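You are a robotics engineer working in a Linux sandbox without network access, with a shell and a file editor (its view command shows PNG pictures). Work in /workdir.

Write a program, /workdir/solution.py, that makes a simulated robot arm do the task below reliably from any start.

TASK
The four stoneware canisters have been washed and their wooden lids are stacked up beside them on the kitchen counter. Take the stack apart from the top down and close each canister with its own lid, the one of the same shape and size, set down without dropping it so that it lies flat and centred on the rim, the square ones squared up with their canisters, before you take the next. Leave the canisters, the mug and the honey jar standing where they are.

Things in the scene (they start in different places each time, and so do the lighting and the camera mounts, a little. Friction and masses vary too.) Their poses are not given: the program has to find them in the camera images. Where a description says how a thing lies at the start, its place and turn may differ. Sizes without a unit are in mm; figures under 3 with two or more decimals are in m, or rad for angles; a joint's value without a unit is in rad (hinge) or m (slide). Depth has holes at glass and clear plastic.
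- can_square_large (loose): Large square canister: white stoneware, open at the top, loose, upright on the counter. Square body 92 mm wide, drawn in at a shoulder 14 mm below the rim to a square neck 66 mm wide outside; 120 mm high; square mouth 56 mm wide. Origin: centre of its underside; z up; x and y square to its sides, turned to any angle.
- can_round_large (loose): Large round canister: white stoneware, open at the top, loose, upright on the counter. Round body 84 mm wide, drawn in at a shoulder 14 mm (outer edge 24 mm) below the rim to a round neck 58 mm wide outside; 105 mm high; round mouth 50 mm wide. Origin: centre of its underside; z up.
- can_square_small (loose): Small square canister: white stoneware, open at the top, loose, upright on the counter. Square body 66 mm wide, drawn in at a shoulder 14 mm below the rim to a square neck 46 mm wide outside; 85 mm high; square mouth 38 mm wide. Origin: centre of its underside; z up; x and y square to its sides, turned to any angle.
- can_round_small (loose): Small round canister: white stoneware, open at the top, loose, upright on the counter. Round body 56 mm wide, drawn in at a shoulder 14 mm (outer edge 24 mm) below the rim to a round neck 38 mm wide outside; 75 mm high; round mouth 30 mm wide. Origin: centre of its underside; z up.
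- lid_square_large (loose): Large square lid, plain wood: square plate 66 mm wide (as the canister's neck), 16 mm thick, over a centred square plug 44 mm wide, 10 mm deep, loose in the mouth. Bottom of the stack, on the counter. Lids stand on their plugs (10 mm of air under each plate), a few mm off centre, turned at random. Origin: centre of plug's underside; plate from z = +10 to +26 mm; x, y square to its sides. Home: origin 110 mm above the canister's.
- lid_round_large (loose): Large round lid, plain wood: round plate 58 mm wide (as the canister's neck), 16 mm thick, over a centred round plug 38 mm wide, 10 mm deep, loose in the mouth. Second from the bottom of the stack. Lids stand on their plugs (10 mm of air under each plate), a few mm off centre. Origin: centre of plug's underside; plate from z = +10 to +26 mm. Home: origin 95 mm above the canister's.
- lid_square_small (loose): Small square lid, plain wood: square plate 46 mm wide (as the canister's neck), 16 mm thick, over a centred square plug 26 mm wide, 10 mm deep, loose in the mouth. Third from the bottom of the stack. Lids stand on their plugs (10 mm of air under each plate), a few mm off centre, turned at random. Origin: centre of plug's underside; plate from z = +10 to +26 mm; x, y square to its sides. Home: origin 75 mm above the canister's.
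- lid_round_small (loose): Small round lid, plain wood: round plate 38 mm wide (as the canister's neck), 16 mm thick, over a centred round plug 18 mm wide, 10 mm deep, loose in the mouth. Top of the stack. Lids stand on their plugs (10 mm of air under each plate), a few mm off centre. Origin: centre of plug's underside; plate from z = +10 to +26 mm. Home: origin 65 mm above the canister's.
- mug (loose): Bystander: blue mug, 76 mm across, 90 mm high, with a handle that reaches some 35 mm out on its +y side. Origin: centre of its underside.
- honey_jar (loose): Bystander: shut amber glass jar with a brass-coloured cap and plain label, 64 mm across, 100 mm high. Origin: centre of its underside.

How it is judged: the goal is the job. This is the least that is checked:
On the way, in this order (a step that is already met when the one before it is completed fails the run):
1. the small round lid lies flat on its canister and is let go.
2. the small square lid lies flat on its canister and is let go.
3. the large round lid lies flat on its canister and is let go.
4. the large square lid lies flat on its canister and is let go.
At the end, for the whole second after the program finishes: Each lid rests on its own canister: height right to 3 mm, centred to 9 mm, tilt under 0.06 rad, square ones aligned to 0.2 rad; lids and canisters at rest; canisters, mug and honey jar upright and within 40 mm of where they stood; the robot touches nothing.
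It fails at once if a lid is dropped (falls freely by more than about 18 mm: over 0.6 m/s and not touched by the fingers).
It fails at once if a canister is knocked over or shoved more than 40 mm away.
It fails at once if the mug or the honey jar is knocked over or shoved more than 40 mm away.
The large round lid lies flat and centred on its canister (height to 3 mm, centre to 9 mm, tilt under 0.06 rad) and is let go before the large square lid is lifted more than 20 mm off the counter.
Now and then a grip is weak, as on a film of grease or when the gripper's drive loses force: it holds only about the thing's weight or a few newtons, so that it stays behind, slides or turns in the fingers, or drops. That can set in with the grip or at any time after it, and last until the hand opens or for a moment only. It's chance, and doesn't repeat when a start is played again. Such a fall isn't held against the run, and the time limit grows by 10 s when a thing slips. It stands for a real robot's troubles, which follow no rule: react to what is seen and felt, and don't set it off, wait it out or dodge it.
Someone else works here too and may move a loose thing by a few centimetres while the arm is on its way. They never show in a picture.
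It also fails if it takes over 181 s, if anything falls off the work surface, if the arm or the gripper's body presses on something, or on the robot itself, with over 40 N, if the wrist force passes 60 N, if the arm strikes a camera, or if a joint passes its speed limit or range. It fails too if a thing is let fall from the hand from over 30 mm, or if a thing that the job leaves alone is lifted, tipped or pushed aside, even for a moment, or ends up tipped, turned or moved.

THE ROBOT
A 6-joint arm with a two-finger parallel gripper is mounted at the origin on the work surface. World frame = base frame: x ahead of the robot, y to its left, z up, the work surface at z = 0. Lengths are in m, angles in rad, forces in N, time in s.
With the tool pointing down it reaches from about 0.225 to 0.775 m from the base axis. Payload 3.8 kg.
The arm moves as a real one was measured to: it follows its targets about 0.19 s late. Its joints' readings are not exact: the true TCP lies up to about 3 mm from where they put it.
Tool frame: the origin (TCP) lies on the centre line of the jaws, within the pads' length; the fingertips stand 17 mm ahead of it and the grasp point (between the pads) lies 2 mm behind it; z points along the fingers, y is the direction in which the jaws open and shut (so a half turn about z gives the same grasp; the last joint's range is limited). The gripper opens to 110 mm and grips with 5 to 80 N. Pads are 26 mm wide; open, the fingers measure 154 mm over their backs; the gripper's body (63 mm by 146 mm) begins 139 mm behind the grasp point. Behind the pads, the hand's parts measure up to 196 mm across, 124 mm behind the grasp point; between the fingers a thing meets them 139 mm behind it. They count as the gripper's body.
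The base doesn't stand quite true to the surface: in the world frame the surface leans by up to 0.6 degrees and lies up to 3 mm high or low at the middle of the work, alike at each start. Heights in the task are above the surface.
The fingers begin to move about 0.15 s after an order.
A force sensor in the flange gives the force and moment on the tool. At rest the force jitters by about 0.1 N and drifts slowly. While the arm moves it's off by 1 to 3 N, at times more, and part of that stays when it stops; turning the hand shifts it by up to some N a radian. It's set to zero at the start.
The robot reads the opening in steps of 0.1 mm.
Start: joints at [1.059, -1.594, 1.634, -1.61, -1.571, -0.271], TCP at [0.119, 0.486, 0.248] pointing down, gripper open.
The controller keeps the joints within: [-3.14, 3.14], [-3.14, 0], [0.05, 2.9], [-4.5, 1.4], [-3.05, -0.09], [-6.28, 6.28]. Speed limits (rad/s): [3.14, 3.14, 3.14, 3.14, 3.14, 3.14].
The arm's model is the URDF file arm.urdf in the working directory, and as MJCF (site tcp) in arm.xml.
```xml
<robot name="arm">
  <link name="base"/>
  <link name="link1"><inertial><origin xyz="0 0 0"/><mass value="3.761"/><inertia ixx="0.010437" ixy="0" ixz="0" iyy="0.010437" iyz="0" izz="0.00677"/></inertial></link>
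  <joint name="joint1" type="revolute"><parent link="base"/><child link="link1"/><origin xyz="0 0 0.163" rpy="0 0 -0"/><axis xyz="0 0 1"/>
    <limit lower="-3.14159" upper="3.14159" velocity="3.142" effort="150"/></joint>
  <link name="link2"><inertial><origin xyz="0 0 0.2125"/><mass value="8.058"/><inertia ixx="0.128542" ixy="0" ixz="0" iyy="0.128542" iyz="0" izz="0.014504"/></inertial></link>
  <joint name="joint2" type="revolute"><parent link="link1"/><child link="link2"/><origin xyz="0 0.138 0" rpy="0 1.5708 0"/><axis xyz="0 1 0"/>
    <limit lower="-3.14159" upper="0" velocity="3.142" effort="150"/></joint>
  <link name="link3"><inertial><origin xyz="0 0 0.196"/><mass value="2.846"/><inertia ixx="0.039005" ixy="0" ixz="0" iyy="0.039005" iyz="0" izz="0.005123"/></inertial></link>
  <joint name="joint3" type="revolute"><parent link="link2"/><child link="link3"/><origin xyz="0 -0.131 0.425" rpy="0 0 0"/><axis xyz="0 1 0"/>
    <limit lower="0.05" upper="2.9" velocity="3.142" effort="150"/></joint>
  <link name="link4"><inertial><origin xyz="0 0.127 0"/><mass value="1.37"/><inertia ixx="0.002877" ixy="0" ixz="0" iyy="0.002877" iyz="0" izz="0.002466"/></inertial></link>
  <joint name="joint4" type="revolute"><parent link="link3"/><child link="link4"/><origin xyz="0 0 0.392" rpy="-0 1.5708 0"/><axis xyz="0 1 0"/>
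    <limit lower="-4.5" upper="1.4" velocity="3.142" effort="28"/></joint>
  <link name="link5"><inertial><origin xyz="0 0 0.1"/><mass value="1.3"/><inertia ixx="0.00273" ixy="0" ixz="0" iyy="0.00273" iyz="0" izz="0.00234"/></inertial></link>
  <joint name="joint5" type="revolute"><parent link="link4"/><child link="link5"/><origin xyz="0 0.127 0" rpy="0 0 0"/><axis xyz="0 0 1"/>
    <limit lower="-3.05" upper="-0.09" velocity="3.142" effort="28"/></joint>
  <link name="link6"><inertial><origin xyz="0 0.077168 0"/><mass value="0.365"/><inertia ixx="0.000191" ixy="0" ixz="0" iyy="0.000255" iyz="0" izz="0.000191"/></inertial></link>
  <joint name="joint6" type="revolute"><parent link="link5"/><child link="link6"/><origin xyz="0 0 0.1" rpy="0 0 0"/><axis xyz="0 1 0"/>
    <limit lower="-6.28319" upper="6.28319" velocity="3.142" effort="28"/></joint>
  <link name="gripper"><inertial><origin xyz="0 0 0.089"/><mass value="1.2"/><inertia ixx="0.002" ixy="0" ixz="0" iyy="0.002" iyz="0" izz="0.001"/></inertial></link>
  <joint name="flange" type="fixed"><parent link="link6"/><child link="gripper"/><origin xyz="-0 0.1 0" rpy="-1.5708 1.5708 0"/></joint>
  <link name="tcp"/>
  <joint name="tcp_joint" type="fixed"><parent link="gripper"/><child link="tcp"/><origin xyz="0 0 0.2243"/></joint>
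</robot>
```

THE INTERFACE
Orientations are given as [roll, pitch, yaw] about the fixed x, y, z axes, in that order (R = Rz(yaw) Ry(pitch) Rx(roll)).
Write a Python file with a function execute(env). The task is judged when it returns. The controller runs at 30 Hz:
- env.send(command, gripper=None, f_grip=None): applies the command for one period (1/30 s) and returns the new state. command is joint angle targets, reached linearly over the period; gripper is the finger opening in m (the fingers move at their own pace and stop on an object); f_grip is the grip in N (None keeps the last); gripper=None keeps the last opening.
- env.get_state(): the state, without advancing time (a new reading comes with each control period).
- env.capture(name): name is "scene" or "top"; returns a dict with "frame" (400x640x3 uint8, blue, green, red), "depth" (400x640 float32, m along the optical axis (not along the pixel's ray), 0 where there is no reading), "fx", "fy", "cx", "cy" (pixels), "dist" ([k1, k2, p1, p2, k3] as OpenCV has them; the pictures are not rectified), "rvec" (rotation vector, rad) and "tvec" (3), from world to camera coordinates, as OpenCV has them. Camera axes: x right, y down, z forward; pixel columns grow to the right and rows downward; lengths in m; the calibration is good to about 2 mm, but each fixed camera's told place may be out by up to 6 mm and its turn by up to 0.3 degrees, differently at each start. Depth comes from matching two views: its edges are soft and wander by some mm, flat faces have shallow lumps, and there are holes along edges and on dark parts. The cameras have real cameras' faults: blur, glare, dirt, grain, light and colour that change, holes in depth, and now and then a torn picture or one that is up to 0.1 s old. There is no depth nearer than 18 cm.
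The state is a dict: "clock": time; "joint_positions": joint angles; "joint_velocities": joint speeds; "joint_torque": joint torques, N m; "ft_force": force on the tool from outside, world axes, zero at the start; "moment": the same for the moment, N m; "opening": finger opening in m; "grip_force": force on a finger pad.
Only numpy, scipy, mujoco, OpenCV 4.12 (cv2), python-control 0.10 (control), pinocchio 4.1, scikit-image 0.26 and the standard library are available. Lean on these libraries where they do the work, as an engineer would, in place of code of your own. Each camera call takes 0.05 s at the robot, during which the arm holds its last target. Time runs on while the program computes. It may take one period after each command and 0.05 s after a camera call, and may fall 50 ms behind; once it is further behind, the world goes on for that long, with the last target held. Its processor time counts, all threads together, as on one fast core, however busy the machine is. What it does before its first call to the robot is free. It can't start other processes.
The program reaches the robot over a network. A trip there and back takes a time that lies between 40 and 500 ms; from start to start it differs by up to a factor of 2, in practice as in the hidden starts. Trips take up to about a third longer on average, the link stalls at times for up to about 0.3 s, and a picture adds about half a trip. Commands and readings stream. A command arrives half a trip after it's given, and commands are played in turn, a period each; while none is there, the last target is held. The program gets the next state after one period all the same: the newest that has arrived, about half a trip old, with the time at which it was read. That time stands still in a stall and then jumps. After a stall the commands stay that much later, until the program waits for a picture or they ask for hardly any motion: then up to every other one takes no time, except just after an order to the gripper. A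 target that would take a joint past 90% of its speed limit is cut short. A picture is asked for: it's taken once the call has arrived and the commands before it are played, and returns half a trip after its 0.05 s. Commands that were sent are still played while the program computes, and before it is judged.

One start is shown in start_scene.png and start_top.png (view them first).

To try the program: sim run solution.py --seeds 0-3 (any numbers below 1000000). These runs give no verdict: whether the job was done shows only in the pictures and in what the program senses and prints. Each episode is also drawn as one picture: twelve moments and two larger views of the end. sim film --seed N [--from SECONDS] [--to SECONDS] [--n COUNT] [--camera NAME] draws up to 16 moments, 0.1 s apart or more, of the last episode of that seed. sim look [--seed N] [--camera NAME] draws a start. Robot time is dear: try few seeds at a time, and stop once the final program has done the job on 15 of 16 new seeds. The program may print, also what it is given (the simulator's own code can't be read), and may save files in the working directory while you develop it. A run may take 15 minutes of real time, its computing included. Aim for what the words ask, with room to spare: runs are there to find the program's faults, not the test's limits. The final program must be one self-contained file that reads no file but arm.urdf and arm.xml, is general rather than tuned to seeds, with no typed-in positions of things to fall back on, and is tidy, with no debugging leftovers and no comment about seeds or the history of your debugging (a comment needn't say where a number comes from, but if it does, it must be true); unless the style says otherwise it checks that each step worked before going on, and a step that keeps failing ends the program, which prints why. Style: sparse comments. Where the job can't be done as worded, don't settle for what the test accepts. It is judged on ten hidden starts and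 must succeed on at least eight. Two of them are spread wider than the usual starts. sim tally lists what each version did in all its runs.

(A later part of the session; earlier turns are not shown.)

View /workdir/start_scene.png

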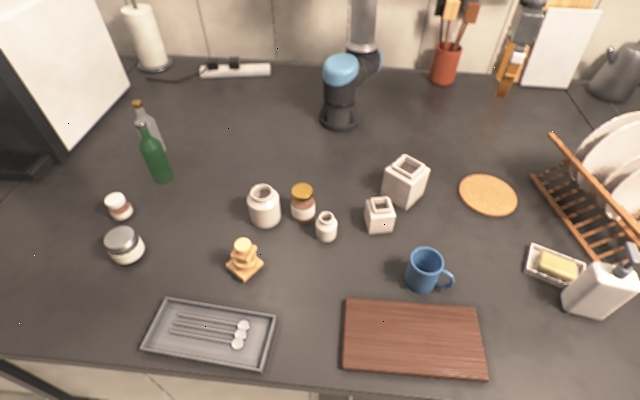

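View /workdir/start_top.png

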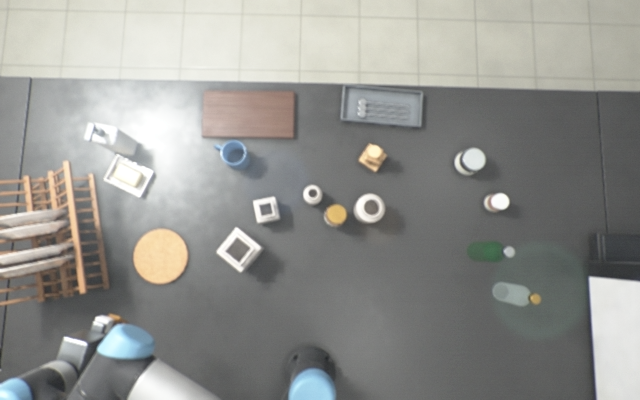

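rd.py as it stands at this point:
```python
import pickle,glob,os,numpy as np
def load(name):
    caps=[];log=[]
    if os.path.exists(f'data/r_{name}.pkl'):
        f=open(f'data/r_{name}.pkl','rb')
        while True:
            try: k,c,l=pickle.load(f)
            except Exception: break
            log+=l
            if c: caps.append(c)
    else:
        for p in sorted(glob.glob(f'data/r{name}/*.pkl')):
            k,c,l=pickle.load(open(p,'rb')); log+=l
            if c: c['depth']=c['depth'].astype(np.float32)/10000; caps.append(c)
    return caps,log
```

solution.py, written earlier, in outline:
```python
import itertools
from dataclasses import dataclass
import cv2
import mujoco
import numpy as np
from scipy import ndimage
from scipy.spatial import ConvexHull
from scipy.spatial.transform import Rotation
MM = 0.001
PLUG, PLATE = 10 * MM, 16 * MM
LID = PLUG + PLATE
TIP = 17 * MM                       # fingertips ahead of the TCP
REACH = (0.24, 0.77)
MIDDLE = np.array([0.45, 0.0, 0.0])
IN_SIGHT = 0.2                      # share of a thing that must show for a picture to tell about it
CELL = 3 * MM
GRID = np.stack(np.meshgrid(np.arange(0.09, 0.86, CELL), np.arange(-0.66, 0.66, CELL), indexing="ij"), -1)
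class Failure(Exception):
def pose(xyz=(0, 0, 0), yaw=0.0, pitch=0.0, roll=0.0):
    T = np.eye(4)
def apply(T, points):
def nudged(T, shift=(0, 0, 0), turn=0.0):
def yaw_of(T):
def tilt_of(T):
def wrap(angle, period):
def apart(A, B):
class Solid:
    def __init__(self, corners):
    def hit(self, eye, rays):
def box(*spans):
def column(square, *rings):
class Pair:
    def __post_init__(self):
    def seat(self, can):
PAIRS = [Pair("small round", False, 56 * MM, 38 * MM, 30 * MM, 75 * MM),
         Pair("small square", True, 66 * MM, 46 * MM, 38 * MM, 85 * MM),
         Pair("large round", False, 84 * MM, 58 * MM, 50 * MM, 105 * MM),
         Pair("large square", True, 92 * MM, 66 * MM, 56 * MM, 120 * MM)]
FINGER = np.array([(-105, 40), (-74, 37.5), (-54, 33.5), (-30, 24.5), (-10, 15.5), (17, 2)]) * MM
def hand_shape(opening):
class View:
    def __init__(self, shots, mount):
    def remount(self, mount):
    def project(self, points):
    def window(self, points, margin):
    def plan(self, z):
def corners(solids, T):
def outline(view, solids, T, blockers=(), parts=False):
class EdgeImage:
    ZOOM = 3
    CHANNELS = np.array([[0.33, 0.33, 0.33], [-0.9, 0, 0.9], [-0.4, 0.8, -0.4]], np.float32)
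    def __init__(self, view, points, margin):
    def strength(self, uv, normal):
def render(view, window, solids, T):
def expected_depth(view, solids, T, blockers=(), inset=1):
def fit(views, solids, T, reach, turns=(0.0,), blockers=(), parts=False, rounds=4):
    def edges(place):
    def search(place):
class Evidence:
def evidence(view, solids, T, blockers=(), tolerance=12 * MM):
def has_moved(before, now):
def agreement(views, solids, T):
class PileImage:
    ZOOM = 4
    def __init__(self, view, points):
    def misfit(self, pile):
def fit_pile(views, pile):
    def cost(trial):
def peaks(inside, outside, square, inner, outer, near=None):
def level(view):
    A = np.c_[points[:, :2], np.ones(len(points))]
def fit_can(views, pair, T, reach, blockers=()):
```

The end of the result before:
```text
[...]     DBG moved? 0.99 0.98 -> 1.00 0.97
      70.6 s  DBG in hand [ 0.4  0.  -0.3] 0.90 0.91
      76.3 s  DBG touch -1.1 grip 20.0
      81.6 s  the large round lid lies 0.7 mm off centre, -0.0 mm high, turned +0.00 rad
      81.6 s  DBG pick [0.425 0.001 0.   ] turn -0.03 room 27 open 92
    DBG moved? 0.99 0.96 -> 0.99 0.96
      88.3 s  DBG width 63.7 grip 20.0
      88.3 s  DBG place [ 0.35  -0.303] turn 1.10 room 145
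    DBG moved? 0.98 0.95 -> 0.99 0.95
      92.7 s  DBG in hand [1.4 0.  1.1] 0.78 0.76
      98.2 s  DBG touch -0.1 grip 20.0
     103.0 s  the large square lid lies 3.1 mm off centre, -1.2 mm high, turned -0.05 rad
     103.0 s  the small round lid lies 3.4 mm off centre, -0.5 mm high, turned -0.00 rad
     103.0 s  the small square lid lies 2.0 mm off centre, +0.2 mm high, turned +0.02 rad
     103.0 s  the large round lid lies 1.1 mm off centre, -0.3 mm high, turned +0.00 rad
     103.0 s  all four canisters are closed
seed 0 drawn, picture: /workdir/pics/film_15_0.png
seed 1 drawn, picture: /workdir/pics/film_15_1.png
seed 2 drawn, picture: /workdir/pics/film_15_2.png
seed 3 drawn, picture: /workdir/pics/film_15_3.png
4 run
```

```bash
cd /workdir; cat > rp.py <<'E'
"""replay a recorded run through the current solution, drawing every fit"""
import sys,types,solution as S
from rd import *
from solution import *
np.set_printoptions(precision=2,suppress=True,linewidth=170)
def tile(v,items,size=50,z=6,label=''):
    c=v.project(corners(*items[0]).mean(0))[0].round()
    im=cv2.resize(cv2.getRectSubPix(np.clip(v.frame,0,255).astype(np.uint8),(size+1,size+1),tuple(c)),None,fx=z,fy=z,interpolation=cv2.INTER_CUBIC)
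    for k,(s,T) in enumerate(items):
        for uv in outline(v,s,T)[1]: cv2.circle(im,tuple(np.round(((uv-c+size/2+.5)*z-.5)).astype(int)),1,[(0,0,255),(255,0,0),(0,200,0)][k%3],-1)
    cv2.putText(im,label,(3,14),0,.45,(0,255,0),1)
    return im
def sheet(T,n=6,f='a.png'):
    T=T+[T[0]*0]*(-len(T)%n); cv2.imwrite(f,np.vstack([np.hstack(T[i:i+n]) for i in range(0,len(T),n)]))
class Play:
    def __init__(s,name): s.caps,s.log=load(name); s.i=0; s.st=s.log[0][2]
    def get_state(s): return s.st
    def capture(s,n):
        c=s.caps[s.i]; s.i+=1; assert c['name']==n,(s.i,n); s.st=c['s']; return c
    def send(s,q,**k): return s.st
def start(name):
    e=Play(name); j=Job(e); j.arm.move=lambda *a,**k:True; j.arm.settle=lambda *a,**k:True
    j.survey(); j.calibrate(); return e,j
def groups(e):
    """remaining captures grouped as looks (top,top,scene) or scene-only"""
    while e.i<len(e.caps):
        if e.caps[e.i]['name']=='top': yield 'look'
        else: yield 'hover2' if e.i+1<len(e.caps) and e.caps[e.i+1]['name']=='scene' and e.caps[e.i+1]['s']['clock']-e.caps[e.i]['s']['clock']<1 else 'hover1'
E
cat > t8.py <<'E'
from rp import *
T=[]
for name in sys.argv[1:]:
  e,j=start(name); p=PAIRS[0]; n=0
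  for g in groups(e):
    if g=='look':
        j.look(np.eye(4)); can=j.locate_can(p); n+=1
        print('can',can[:2,3]*1e3,[(fit_can([v],p,can,.004)-can)[:2,3]*1e3 for v in j.views],end=' ')
        lid,_=j.lid_on_can(p) if n>1 else (None,0)
        if lid is not None: print('   lid',(lid-can)[:2,3]*1e3,[(fit([v],p.lid[:1],np.array([*lid[:2],p.seat(can)[2],lid[3]]),(.004,.004,0))[0]-can)[:2,3]*1e3 for v in j.views])
        if n==1:
            pile=j.locate_lid(p); print(); T+=[tile(v,[(q.lid[:1],U) for q,U in pile[::-1]]) for v in j.views]
        if n<3: T+=[tile(v,[(p.can,can)]+([(p.lid[:1],lid)] if n>1 else [])) for v in j.views]
    else:
        v=j.view('scene',int(g[-1]))
        if n==1: T.append(tile(v,[(p.lid,pile[-1][1] if g=='hover1' else nudged(p.seat(can),(0,0,.025))),j.arm.hand(),(p.can,can)]))
sheet(T,4)
E
python t8.py 2.1423 2.1830 | grep -v DBG
```

View /workdir/a.png

```text
can [ 484.95 -364.85] [array([ 0.02, -1.53]), array([-0.22,  0.62])] 
can [ 485.67 -365.66] [array([-0.25, -1.56]), array([-0.35,  0.79])]   40.9 s  the small round lid lies 5.7 mm off centre, -1.3 mm high, turned +0.00 rad
   lid [-5.17 -2.37] [array([-4.67, -2.93]), array([-4.42, -0.42])]
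can [ 486.35 -365.24] [array([-1.26, -2.53]), array([-0.26,  0.97])]   63.5 s  the small round lid lies 7.3 mm off centre, -2.6 mm high, turned +0.00 rad
   lid [-6.66 -2.9 ] [array([-5.14, -3.29]), array([-6.99, -2.29])]
can [ 485.05 -364.77] [array([-0.73, -1.42]), array([0.14, 0.15])]   84.0 s  the small round lid lies 5.9 mm off centre, -1.9 mm high, turned +0.00 rad
   lid [-4.74 -3.46] [array([-4.13, -3.82]), array([-5.04, -2.32])]
can [ 486.72 -364.79] [array([-1.71, -3.11]), array([-0.13,  1.18])]  104.8 s  the small round lid lies 7.2 mm off centre, -1.6 mm high, turned +0.00 rad
   lid [-6.31 -3.4 ] [array([-5.71, -3.83]), array([-5.72, -1.55])]
can [ 486.6  -366.16] [array([-1.01, -2.03]), array([-0.21,  1.07])]  126.7 s  the small round lid lies 2.4 mm off centre, -1.5 mm high, turned +0.00 rad
   lid [1.66 1.66] [array([1.7 , 0.73]), array([0.37, 2.87])]
can [660.6  240.13] [array([1.44, 0.48]), array([-0.26, -0.16])] 
can [660.14 240.01] [array([1.19, 0.37]), array([-0.01,  0.04])] 
Traceback (most recent call last):
ValueError: not enough values to unpack (expected 2, got 0)

During handling of the above exception, another exception occurred:

Traceback (most recent call last):
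  File "/workdir/t8.py", line 13, in <module>
    if n<3: T+=[tile(v,[(p.can,can)]+([(p.lid[:1],lid)] if n>1 else [])) for v in j.views]
                ~~~~^^^^^^^^^^^^^^^^^^^^^^^^^^^^^^^^^^^^^^^^^^^^^^^^^^^^
  File "/workdir/rp.py", line 10, in tile
    for uv in outline(v,s,T)[1]: cv2.circle(im,tuple(np.round(((uv-c+size/2+.5)*z-.5)).astype(int)),1,[(0,0,255),(255,0,0),(0,200,0)][k%3],-1)
              ~~~~~~~^^^^^^^
  File "/workdir/solution.py", line 208, in outline
    eye = apply(np.linalg.inv(T), view.eye)
                ~~~~~~~~~~~~~^^^
numpy.linalg.LinAlgError: 0-dimensional array given. Array must be at least two-dimensional
```

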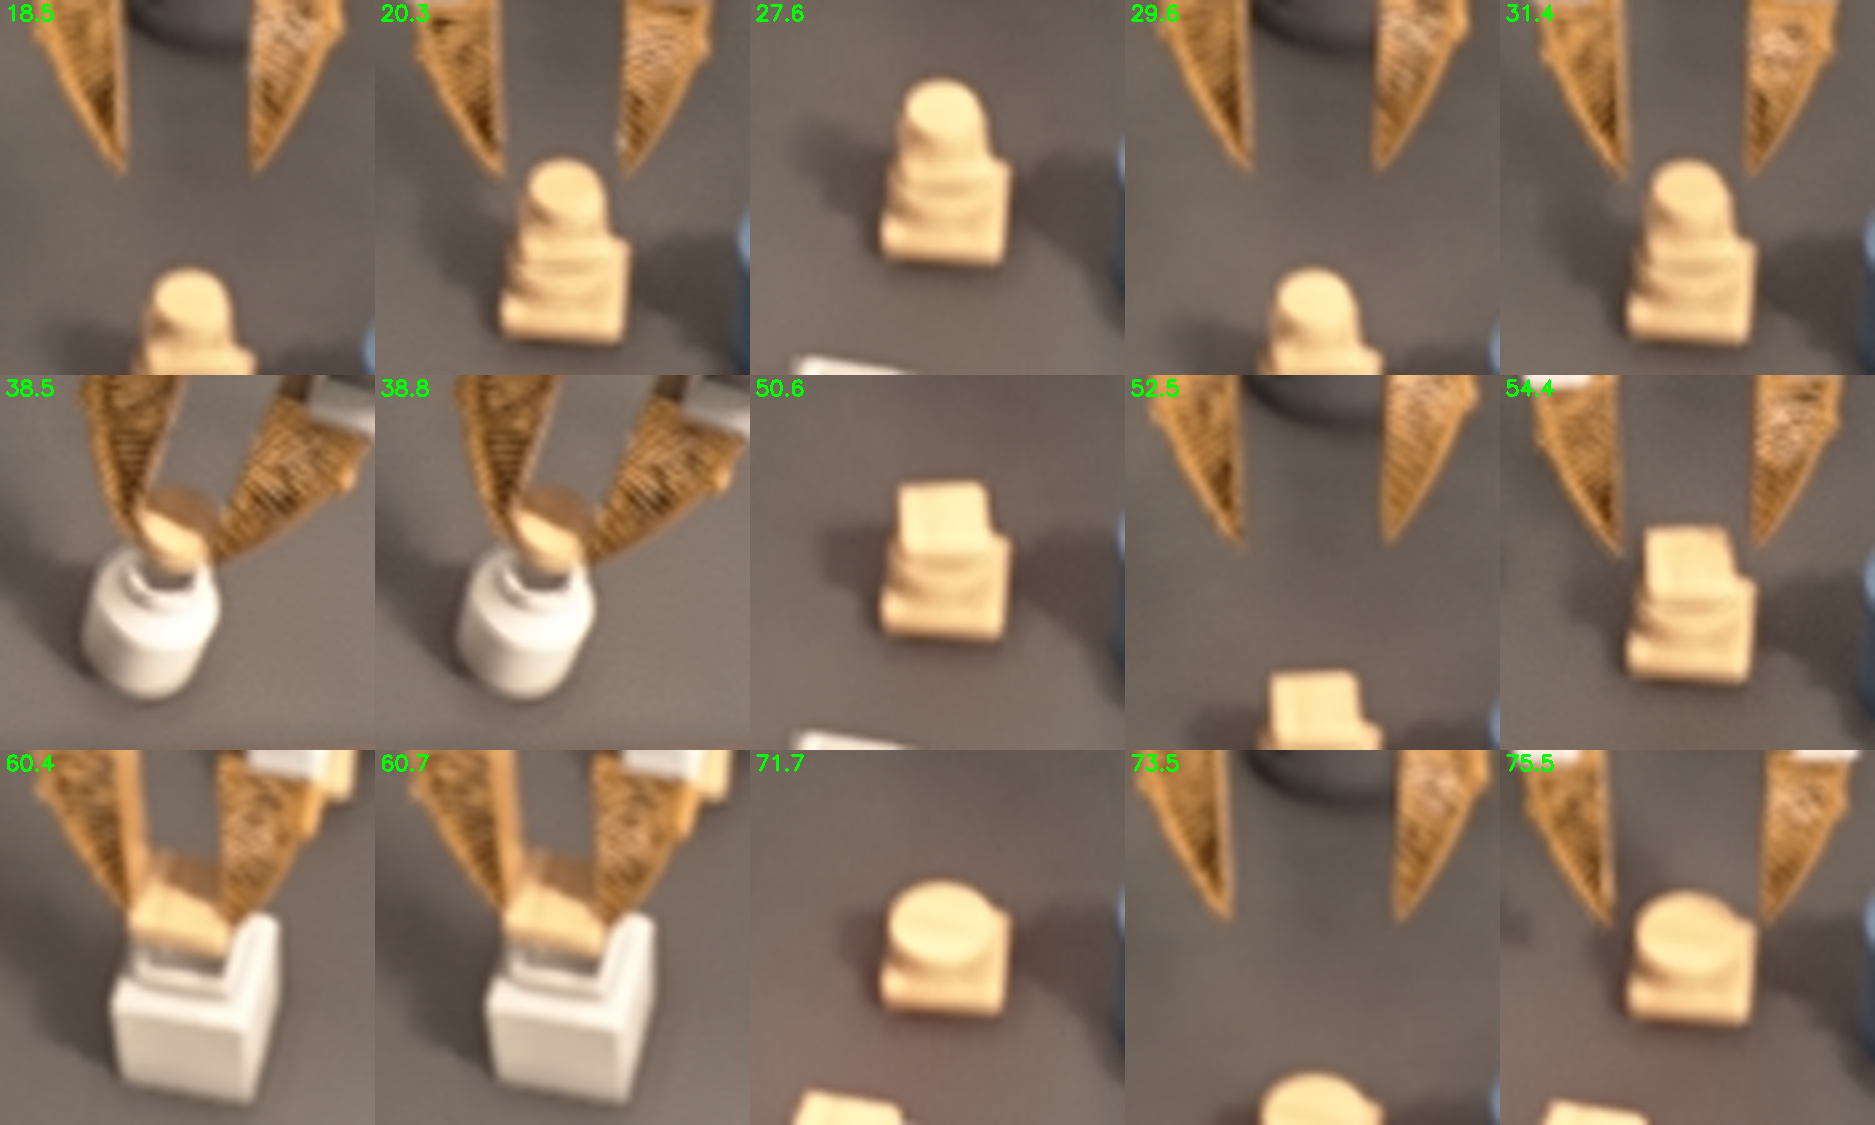

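```bash
cd /workdir; rm data/r_*.pkl; cat > t9.py <<'E'
from rp import *
import io,contextlib
T=[]
for name in sys.argv[1:]:
  with contextlib.redirect_stdout(io.StringIO()): e,j=start(name)
  j.say=lambda t:None; k=-1; print(name)
  for g in groups(e):
    if g=='look':
        j.look(np.eye(4))
        if k>=0:
            can=j.locate_can(p); lid,_=j.lid_on_can(p); L=np.array([*lid[:2],p.seat(can)[2],lid[3]])
            print(' FINAL',loc(lid-can,hand),'top',loc(fit(j.views[:1],p.lid[:1],L,(.004,.004,0))[0]-fit_can(j.views[:1],p,can,.004),hand),'scene',loc(fit(j.views[1:],p.lid[:1],L,(.004,.004,0))[0]-fit_can(j.views[1:],p,can,.004),hand))
        k+=1
        if k==4: break
        p=PAIRS[k]; can=j.locate_can(p); pile=j.locate_lid(p); V=j.views
        loc=lambda D,H:((D[:3,3]@(H[:3,:3]*[-1,1,-1]))[:2]*1e3).round(1)
    elif g=='hover1':
        v=j.view('scene'); shape,hand=j.arm.hand(); U=pile[-1][1]
        seen,_=fit([v],shape,hand,(.004,.004,0),parts=True,blockers=[(p.lid,U)])
        print(p.name[:7],'pile top',loc(fit_pile(V[:1],pile)[-1][1]-U,hand),'scene',loc(fit_pile(V[1:],pile)[-1][1]-U,hand),'hand',loc(seen-hand,hand),end=' |')
    else:
        v=j.view('scene',2); shape,hand=j.arm.hand(); L=hand@pose((0,0,LID-BITE+TIP),pitch=np.pi)
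        seen,_=fit([v],shape,hand,(.004,.004,0),parts=True,blockers=[(p.lid,L)])
        lid,_=fit([v],p.lid,L,(.004,.004,0),blockers=[(shape,hand)])
        c=fit_can([v],p,can,.004,[(shape,hand),(p.lid,L)])
        print(' hand',loc(seen-hand,hand),'lid',loc(lid-L,hand),'can',loc(c-can,hand),'cantop',loc(fit_can(V[:1],p,can,.004)-can,hand),end='')
        T.append(tile(v,[(p.lid,L),(p.lid,lid)],44,7))
sheet(T,4)
E
OMP_NUM_THREADS=1 python t9.py 2.1423 2.1214 2.1758 2.1830
```

View /workdir/a.png

```text
2.1423
small r pile top [-1.6 -0. ] scene [ 1.4 -1.1] hand [ 2.9 -0.4] | hand [0.8 0.7] lid [-4.7  3.7] can [0.9 0.5] cantop [-0.8 -1.3] FINAL [-5.6  1. ] top [-4.4  1.4] scene [-4.   1.3]
small s pile top [-1.7  1.4] scene [ 2.6 -1. ] hand [ 2.3 -0.3] | hand [-0.2 -1.5] lid [-3.8 -2.3] can [-0.1  0.4] cantop [ 2.5 -0.9] FINAL [-2.6 -2.1] top [ 0.5 -3.3] scene [-2.6 -2.3]
large r pile top [-0.8  2.4] scene [ 1.7 -0.4] hand [ 2.5 -0.1] | hand [ 2.3 -0.7] lid [-3.5 -1.4] can [ 0.6 -0.1] cantop [-1.5  1.5] FINAL [-2.8 -0.6] top [-1.1  4.8] scene [-2.5 -0.8]
large s pile top [-2.   0.6] scene [2.7 0.3] hand [2.5 0.5] | hand [ 0.3 -1.4] lid [-4.9 -0.1] can [ 0.  -0.3] cantop [0.5 0.3] FINAL [-2.8 -0.1] top [-2.5 -0.3] scene [-3.3 -0.8]
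2.1214
small r pile top [-1.8 -1. ] scene [1.  0.2] hand [ 2.  -0.6] | hand [ 1.  -0.7] lid [-1.8  0.6] can [-0.2 -0.3] cantop [0.1 0.6] FINAL [ 0.3 -0.3] top [1.  0.5] scene [ 0.4 -0.1]
small s pile top [-3.  0.] scene [ 1.  -0.5] hand [ 2. -1.] | hand [1.  0.9] lid [-7.7  0.5] can [-0.6 -0.6] cantop [ 2.  -1.5] FINAL [0.3 0.5] top [1.5 1.1] scene [0.1 0.2]
large r pile top [-2.4 -0.6] scene [ 2.2 -0.5] hand [ 1.8 -0.6] | hand [ 2.2 -0.3] lid [-1.3  0.2] can [-0.4  0.1] cantop [-1.   0.9] FINAL [-1.  0.] top [2.6 1.1] scene [-1.6 -0.3]
large s pile top [-1.1  0.9] scene [ 2.6 -0.8] hand [ 2.  -0.7] | hand [0.5 0.2] lid [-4.6 -0.5] can [0.2 0.7] cantop [-0.6 -1. ] FINAL [ 0.6 -0.4] top [ 5.2 -5.6] scene [-0.1 -0.9]
2.1758
small r pile top [-2.4  0.6] scene [ 1.  -0.2] hand [ 1.8 -0.1] | hand [ 1.4 -1.3] lid [-0.6  0.3] can [-0.3  0.2] cantop [-0.3 -0.1] FINAL [-1.1 -1.5] top [ 1.4 -0.5] scene [-1.4 -1.6]
small s pile top [-1.3  1. ] scene [ 1.7 -0.7] hand [ 1.9 -1.5] | hand [1.3 0.2] lid [-0.9  2.9] can [ 0.3 -0.2] cantop [ 0.5 -4.1] FINAL [-0.9  0.7] top [0.3 2. ] scene [-0.8 -0.4]
large r pile top [-2.5  0.1] scene [ 1.  -0.2] hand [ 1.8 -0.2] | hand [ 2.8 -0.7] lid [-3.2  0.9] can [-0.2  0.3] cantop [-0.6 -0.5] FINAL [-2.1 -1.7] top [-0.3 -0.6] scene [-1.8 -1.8]
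large s pile top [ 0.6 -1.4] scene [1.  1.5] hand [1.7 0.4] | hand [ 1.7 -3.1] lid [-0.5 -4. ] can [-0.2  1. ] cantop [0.1 2.6] FINAL [ 2.5 -2.9] top [ 4.6 -2.2] scene [ 2.3 -3.1]
2.1830
small r pile top [-0.9  1.1] scene [ 0.5 -0.5] hand [1.8 0.1] | hand [ 1.7 -1.3] lid [0.8 0.3] can [-0.2  0.2] cantop [0.4 1. ] FINAL [ 2.8 -1.3] top [4.6 1.9] scene [ 2.4 -1.6]
small s pile top [-1.9  1.1] scene [ 1.  -0.1] hand [ 2.2 -0.2] | hand [ 1.3 -0.5] lid [-1.8  0.3] can [-0.2  0. ] cantop [-0.1 -0.5] FINAL [ 0.6 -1.9] top [ 2.5 -2.5] scene [ 0.2 -1.7]
large r pile top [-1.5  0.6] scene [ 1.  -0.1] hand [ 1.4 -0.2] | hand [ 1.7 -0.5] lid [-0.5  0.6] can [-0.2  0.3] cantop [-0.  -0.7] FINAL [-0.5 -0.5] top [-0.2 -1.2] scene [-0.3 -0.6]
large s pile top [-0.5 -0. ] scene [ 1.  -0.5] hand [ 1.2 -0.1] | hand [ 2.  -0.8] lid [-1.7  0.4] can [ 0.8 -0.1] cantop [-2.   1.1] FINAL [-2.9 -0.4] top [-0.5 -3.9] scene [-2.4  1.2]
```

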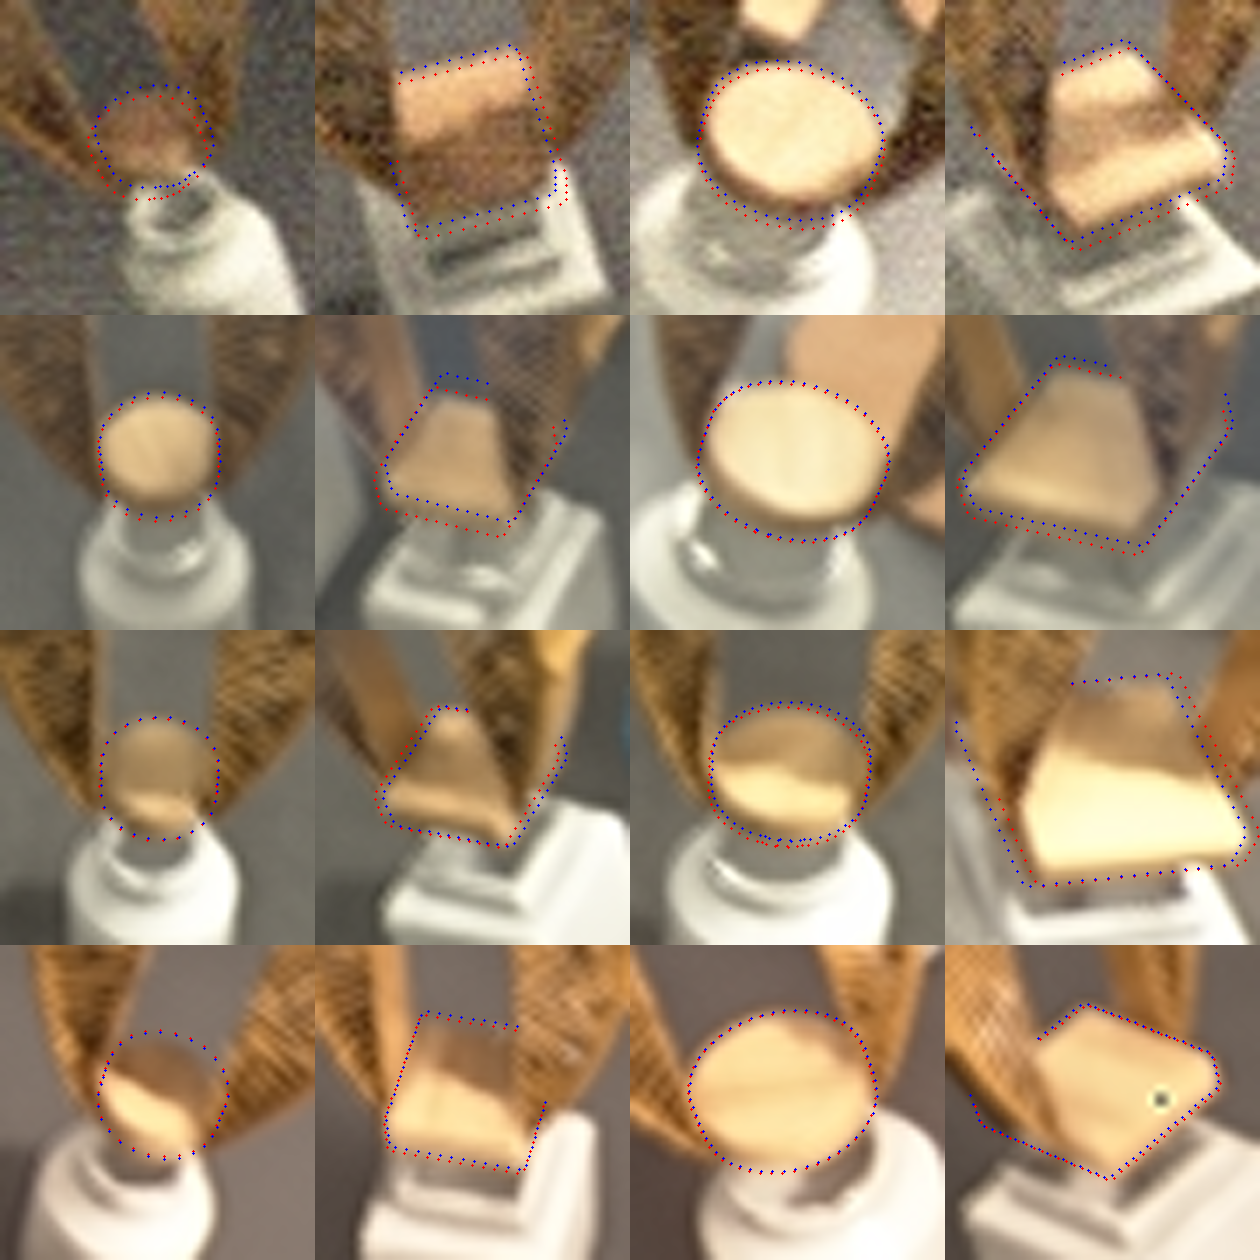

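```bash
cd /workdir; cat > lg.py <<'E'
import sys
from rd import *
from solution import *
np.set_printoptions(precision=2,suppress=True,linewidth=170)
caps,log=load(sys.argv[1])
class E:
    def get_state(s): return log[0][2]
a=Arm(E()); t0,t1,st=map(float,sys.argv[2:5])
for q,k,s in [l for l in log if t0<l[2]['clock']<t1][::int(st)]:
    print('%.2f'%s['clock'],'z %.1f'%(a.forward(q)[2,3]*1e3),(a.forward(s['joint_positions'])[:3,3]*1e3).round(1),s['ft_force'],'%.1f %.1f'%(s['opening']*1e3,s['grip_force']))
E
python lg.py 2.1214 43.3 53.3 5
python - <<'E'
from rd import *
for n in '2.1423 2.1214 2.1758 2.1830'.split():
    caps,log=load(n); t=np.array([l[2]['clock'] for l in log]); o=np.array([l[2]['opening'] for l in log]); g=np.array([l[2]['grip_force'] for l in log])
    from scipy import ndimage
    lab,c=ndimage.label(g>.2)
    for i in range(1,c+1):
        m=np.where(lab==i)[0][8:-2]
        if len(m): print(n,'%.1f-%.1f'%(t[m[0]],t[m[-1]]),'open %.1f..%.1f'%(o[m].min()*1e3,o[m].max()*1e3),'grip %.1f..%.1f'%(g[m].min(),g[m].max()))
E
```

```text
43.33 z 82.1 [381.8 214.7  82.1] [-6.48  0.65  0.29] 43.9 20.0
43.48 z 82.5 [381.8 214.7  82.1] [-6.21  0.33  0.56] 43.9 20.0
43.65 z 96.6 [381.8 214.7  82.1] [-6.32  0.59  0.32] 43.9 20.0
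43.83 z 121.0 [381.7 214.7  82.5] [-5.35  0.3   0.27] 43.9 20.0
43.98 z 138.3 [381.7 214.5  89. ] [-6.01  0.87 -0.85] 43.9 20.0
44.16 z 140.0 [381.9 214.5 108.7] [-5.62 -0.06 -0.57] 43.6 20.3
44.33 z 140.0 [382.2 214.4 129.5] [-6.47  0.8   0.65] 43.1 20.0
44.48 z 139.8 [382.4 213.3 137.5] [-5.87  0.3  -0.25] 43.1 20.0
44.65 z 139.6 [385.3 204.5 139.5] [-6.55  1.8  -0.09] 43.1 20.0
44.80 z 139.3 [391.6 186.4 139.8] [-5.86  0.79  0.45] 43.1 20.0
44.99 z 139.0 [404.6 149.8 139.7] [-6.95  0.71 -0.14] 43.1 20.0
45.12 z 138.7 [415.3 119.4 139.5] [-6.98  2.27 -0.24] 43.1 20.0
45.33 z 138.5 [435.5  61.4 139.3] [-6.75  1.88 -0.45] 43.1 20.0
45.48 z 138.3 [451.4  15.1 139. ] [-6.91  1.27 -0.15] 43.1 20.0
45.65 z 138.1 [467.4 -31.8 138.8] [-6.73  0.74 -0.53] 43.1 20.0
45.83 z 138.0 [481.8 -74.9 138.5] [-6.65  0.64 -0.43] 43.1 20.0
45.98 z 134.1 [ 491.7 -105.2  138.3] [-6.83  0.05 -0.32] 43.1 20.0
46.16 z 128.0 [ 498.6 -126.2  138. ] [-7.06  0.11  0.39] 43.1 20.0
46.33 z 128.0 [ 501.  -133.6  136.4] [-7.58  1.88  1.1 ] 43.1 20.0
46.49 z 128.0 [ 501.4 -135.   130.5] [-7.73  1.84  0.04] 43.1 20.0
46.66 z 128.0 [ 501.5 -135.3  128.5] [-7.79  1.27  0.06] 43.1 20.0
47.58 z 126.9 [ 501.6 -135.3  128. ] [-7.12  1.16  0.  ] 43.1 20.0
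47.71 z 123.5 [ 501.6 -135.4  128. ] [-6.69  1.14  0.23] 43.1 20.0
47.90 z 123.5 [ 502.  -135.4  127.2] [-6.79  1.67  0.59] 43.1 20.0
48.08 z 123.5 [ 502.9 -135.8  124.4] [-6.64  1.55  0.31] 43.1 20.0
48.25 z 123.5 [ 503.3 -135.8  123.7] [-6.65  1.46  0.49] 43.1 20.0
48.41 z 123.5 [ 503.3 -135.8  123.5] [-6.33  1.42  0.78] 43.1 20.0
48.59 z 123.0 [ 503.3 -135.8  123.5] [-6.38  1.75  0.92] 43.1 20.0
48.76 z 122.3 [ 503.3 -135.9  123.5] [-6.53  1.68  0.55] 43.1 20.0
48.91 z 121.6 [ 503.3 -135.9  123.2] [-6.11  1.53  0.7 ] 43.1 20.0
49.05 z 121.0 [ 503.3 -135.9  122.7] [-6.42  1.31  0.95] 43.1 20.0
49.26 z 120.3 [ 503.3 -135.8  121.9] [-6.52  1.9   0.42] 43.1 20.0
49.42 z 119.6 [ 503.3 -135.8  121.2] [-6.51  0.83  0.18] 43.1 20.0
49.59 z 118.9 [ 503.3 -135.8  120.5] [-6.87  1.11  0.1 ] 43.1 20.0
49.76 z 118.3 [ 503.3 -135.8  119.9] [-6.99  0.57  0.71] 43.1 20.0
49.91 z 117.6 [ 503.3 -135.8  119.3] [-7.03  0.6   0.91] 43.1 20.0
50.09 z 116.9 [ 503.3 -135.8  118.6] [-7.05  1.12  0.93] 43.1 20.0
50.23 z 116.3 [ 503.3 -135.8  118. ] [-7.2   0.92  0.64] 43.1 20.0
50.42 z 115.6 [ 503.3 -135.8  117.3] [-7.07  1.24  1.13] 43.1 20.0
50.58 z 114.9 [ 503.3 -135.8  116.6] [-7.26  1.03  1.4 ] 43.1 20.0
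50.76 z 114.3 [ 503.4 -135.8  115.9] [-6.9   0.66  1.04] 43.1 20.0
50.92 z 113.6 [ 503.3 -135.8  115.2] [-6.61  1.42  0.64] 43.1 20.0
51.08 z 112.9 [ 503.3 -135.8  114.6] [-6.42  1.81  0.49] 43.1 20.0
51.26 z 112.2 [ 503.3 -135.8  113.9] [-7.27  1.83 -0.06] 43.1 20.0
51.40 z 111.6 [ 503.3 -135.8  113.3] [-7.2   1.81  0.33] 43.1 20.0
51.58 z 110.9 [ 503.3 -135.7  112.6] [-6.99  1.99 -0.66] 43.1 20.0
51.75 z 110.2 [ 503.3 -135.8  111.9] [-7.11  1.8   0.18] 43.1 20.0
51.92 z 109.6 [ 503.3 -135.8  111.3] [-7.01  2.04 -0.  ] 43.1 20.0
52.08 z 108.9 [ 503.3 -135.7  110.6] [-6.94  1.21 -0.12] 43.1 20.0
52.25 z 108.2 [ 503.3 -135.7  109.9] [-7.3   1.63  0.37] 43.1 20.0
52.42 z 107.6 [ 503.3 -135.7  109.2] [-6.9   1.45  0.25] 43.1 20.0
52.59 z 106.9 [ 503.3 -135.7  108.5] [-6.88  1.26  0.71] 43.1 20.0
52.71 z 106.2 [ 503.4 -135.8  108.2] [-7.52  1.74  1.91] 43.1 20.0
52.92 z 107.6 [ 503.6 -135.8  107.5] [-6.81  1.76  4.13] 43.1 20.0
53.08 z 107.6 [ 503.7 -135.9  107. ] [-6.34  2.1   6.1 ] 43.1 20.0
53.23 z 107.6 [ 503.7 -135.8  106.9] [-5.94  2.43  5.61] 43.1 20.0
2.1423 22.6-35.4 open 35.1..35.1 grip 20.0..20.0
2.1423 47.3-58.4 open 43.9..43.9 grip 20.0..20.0
2.1423 69.8-79.5 open 55.3..55.3 grip 20.0..20.0
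2.1423 90.5-100.6 open 63.9..63.9 grip 20.0..20.0
2.1423 112.1-121.2 open 35.2..35.2 grip 20.0..20.0
2.1214 22.5-32.4 open 35.1..35.1 grip 20.0..20.0
2.1214 43.4-53.2 open 43.1..45.7 grip 1.6..20.3
2.1214 64.2-73.7 open 54.2..54.2 grip 20.0..20.0
2.1214 84.6-95.2 open 63.7..63.7 grip 20.0..20.0
2.1758 22.3-32.1 open 35.1..35.1 grip 20.0..20.0
2.1758 43.8-53.0 open 43.9..43.9 grip 20.0..20.0
2.1758 64.2-73.4 open 55.3..55.3 grip 20.0..20.0
2.1758 84.4-95.5 open 63.9..63.9 grip 20.0..20.0
2.1830 21.9-23.6 open 37.5..37.6 grip 0.4..0.7
2.1830 24.9-35.1 open 33.9..33.9 grip 20.0..20.0
2.1830 46.3-55.4 open 43.8..43.8 grip 20.0..20.0
2.1830 66.4-76.8 open 54.4..54.6 grip 20.0..20.1
2.1830 88.2-98.5 open 63.7..63.8 grip 20.0..20.0
```

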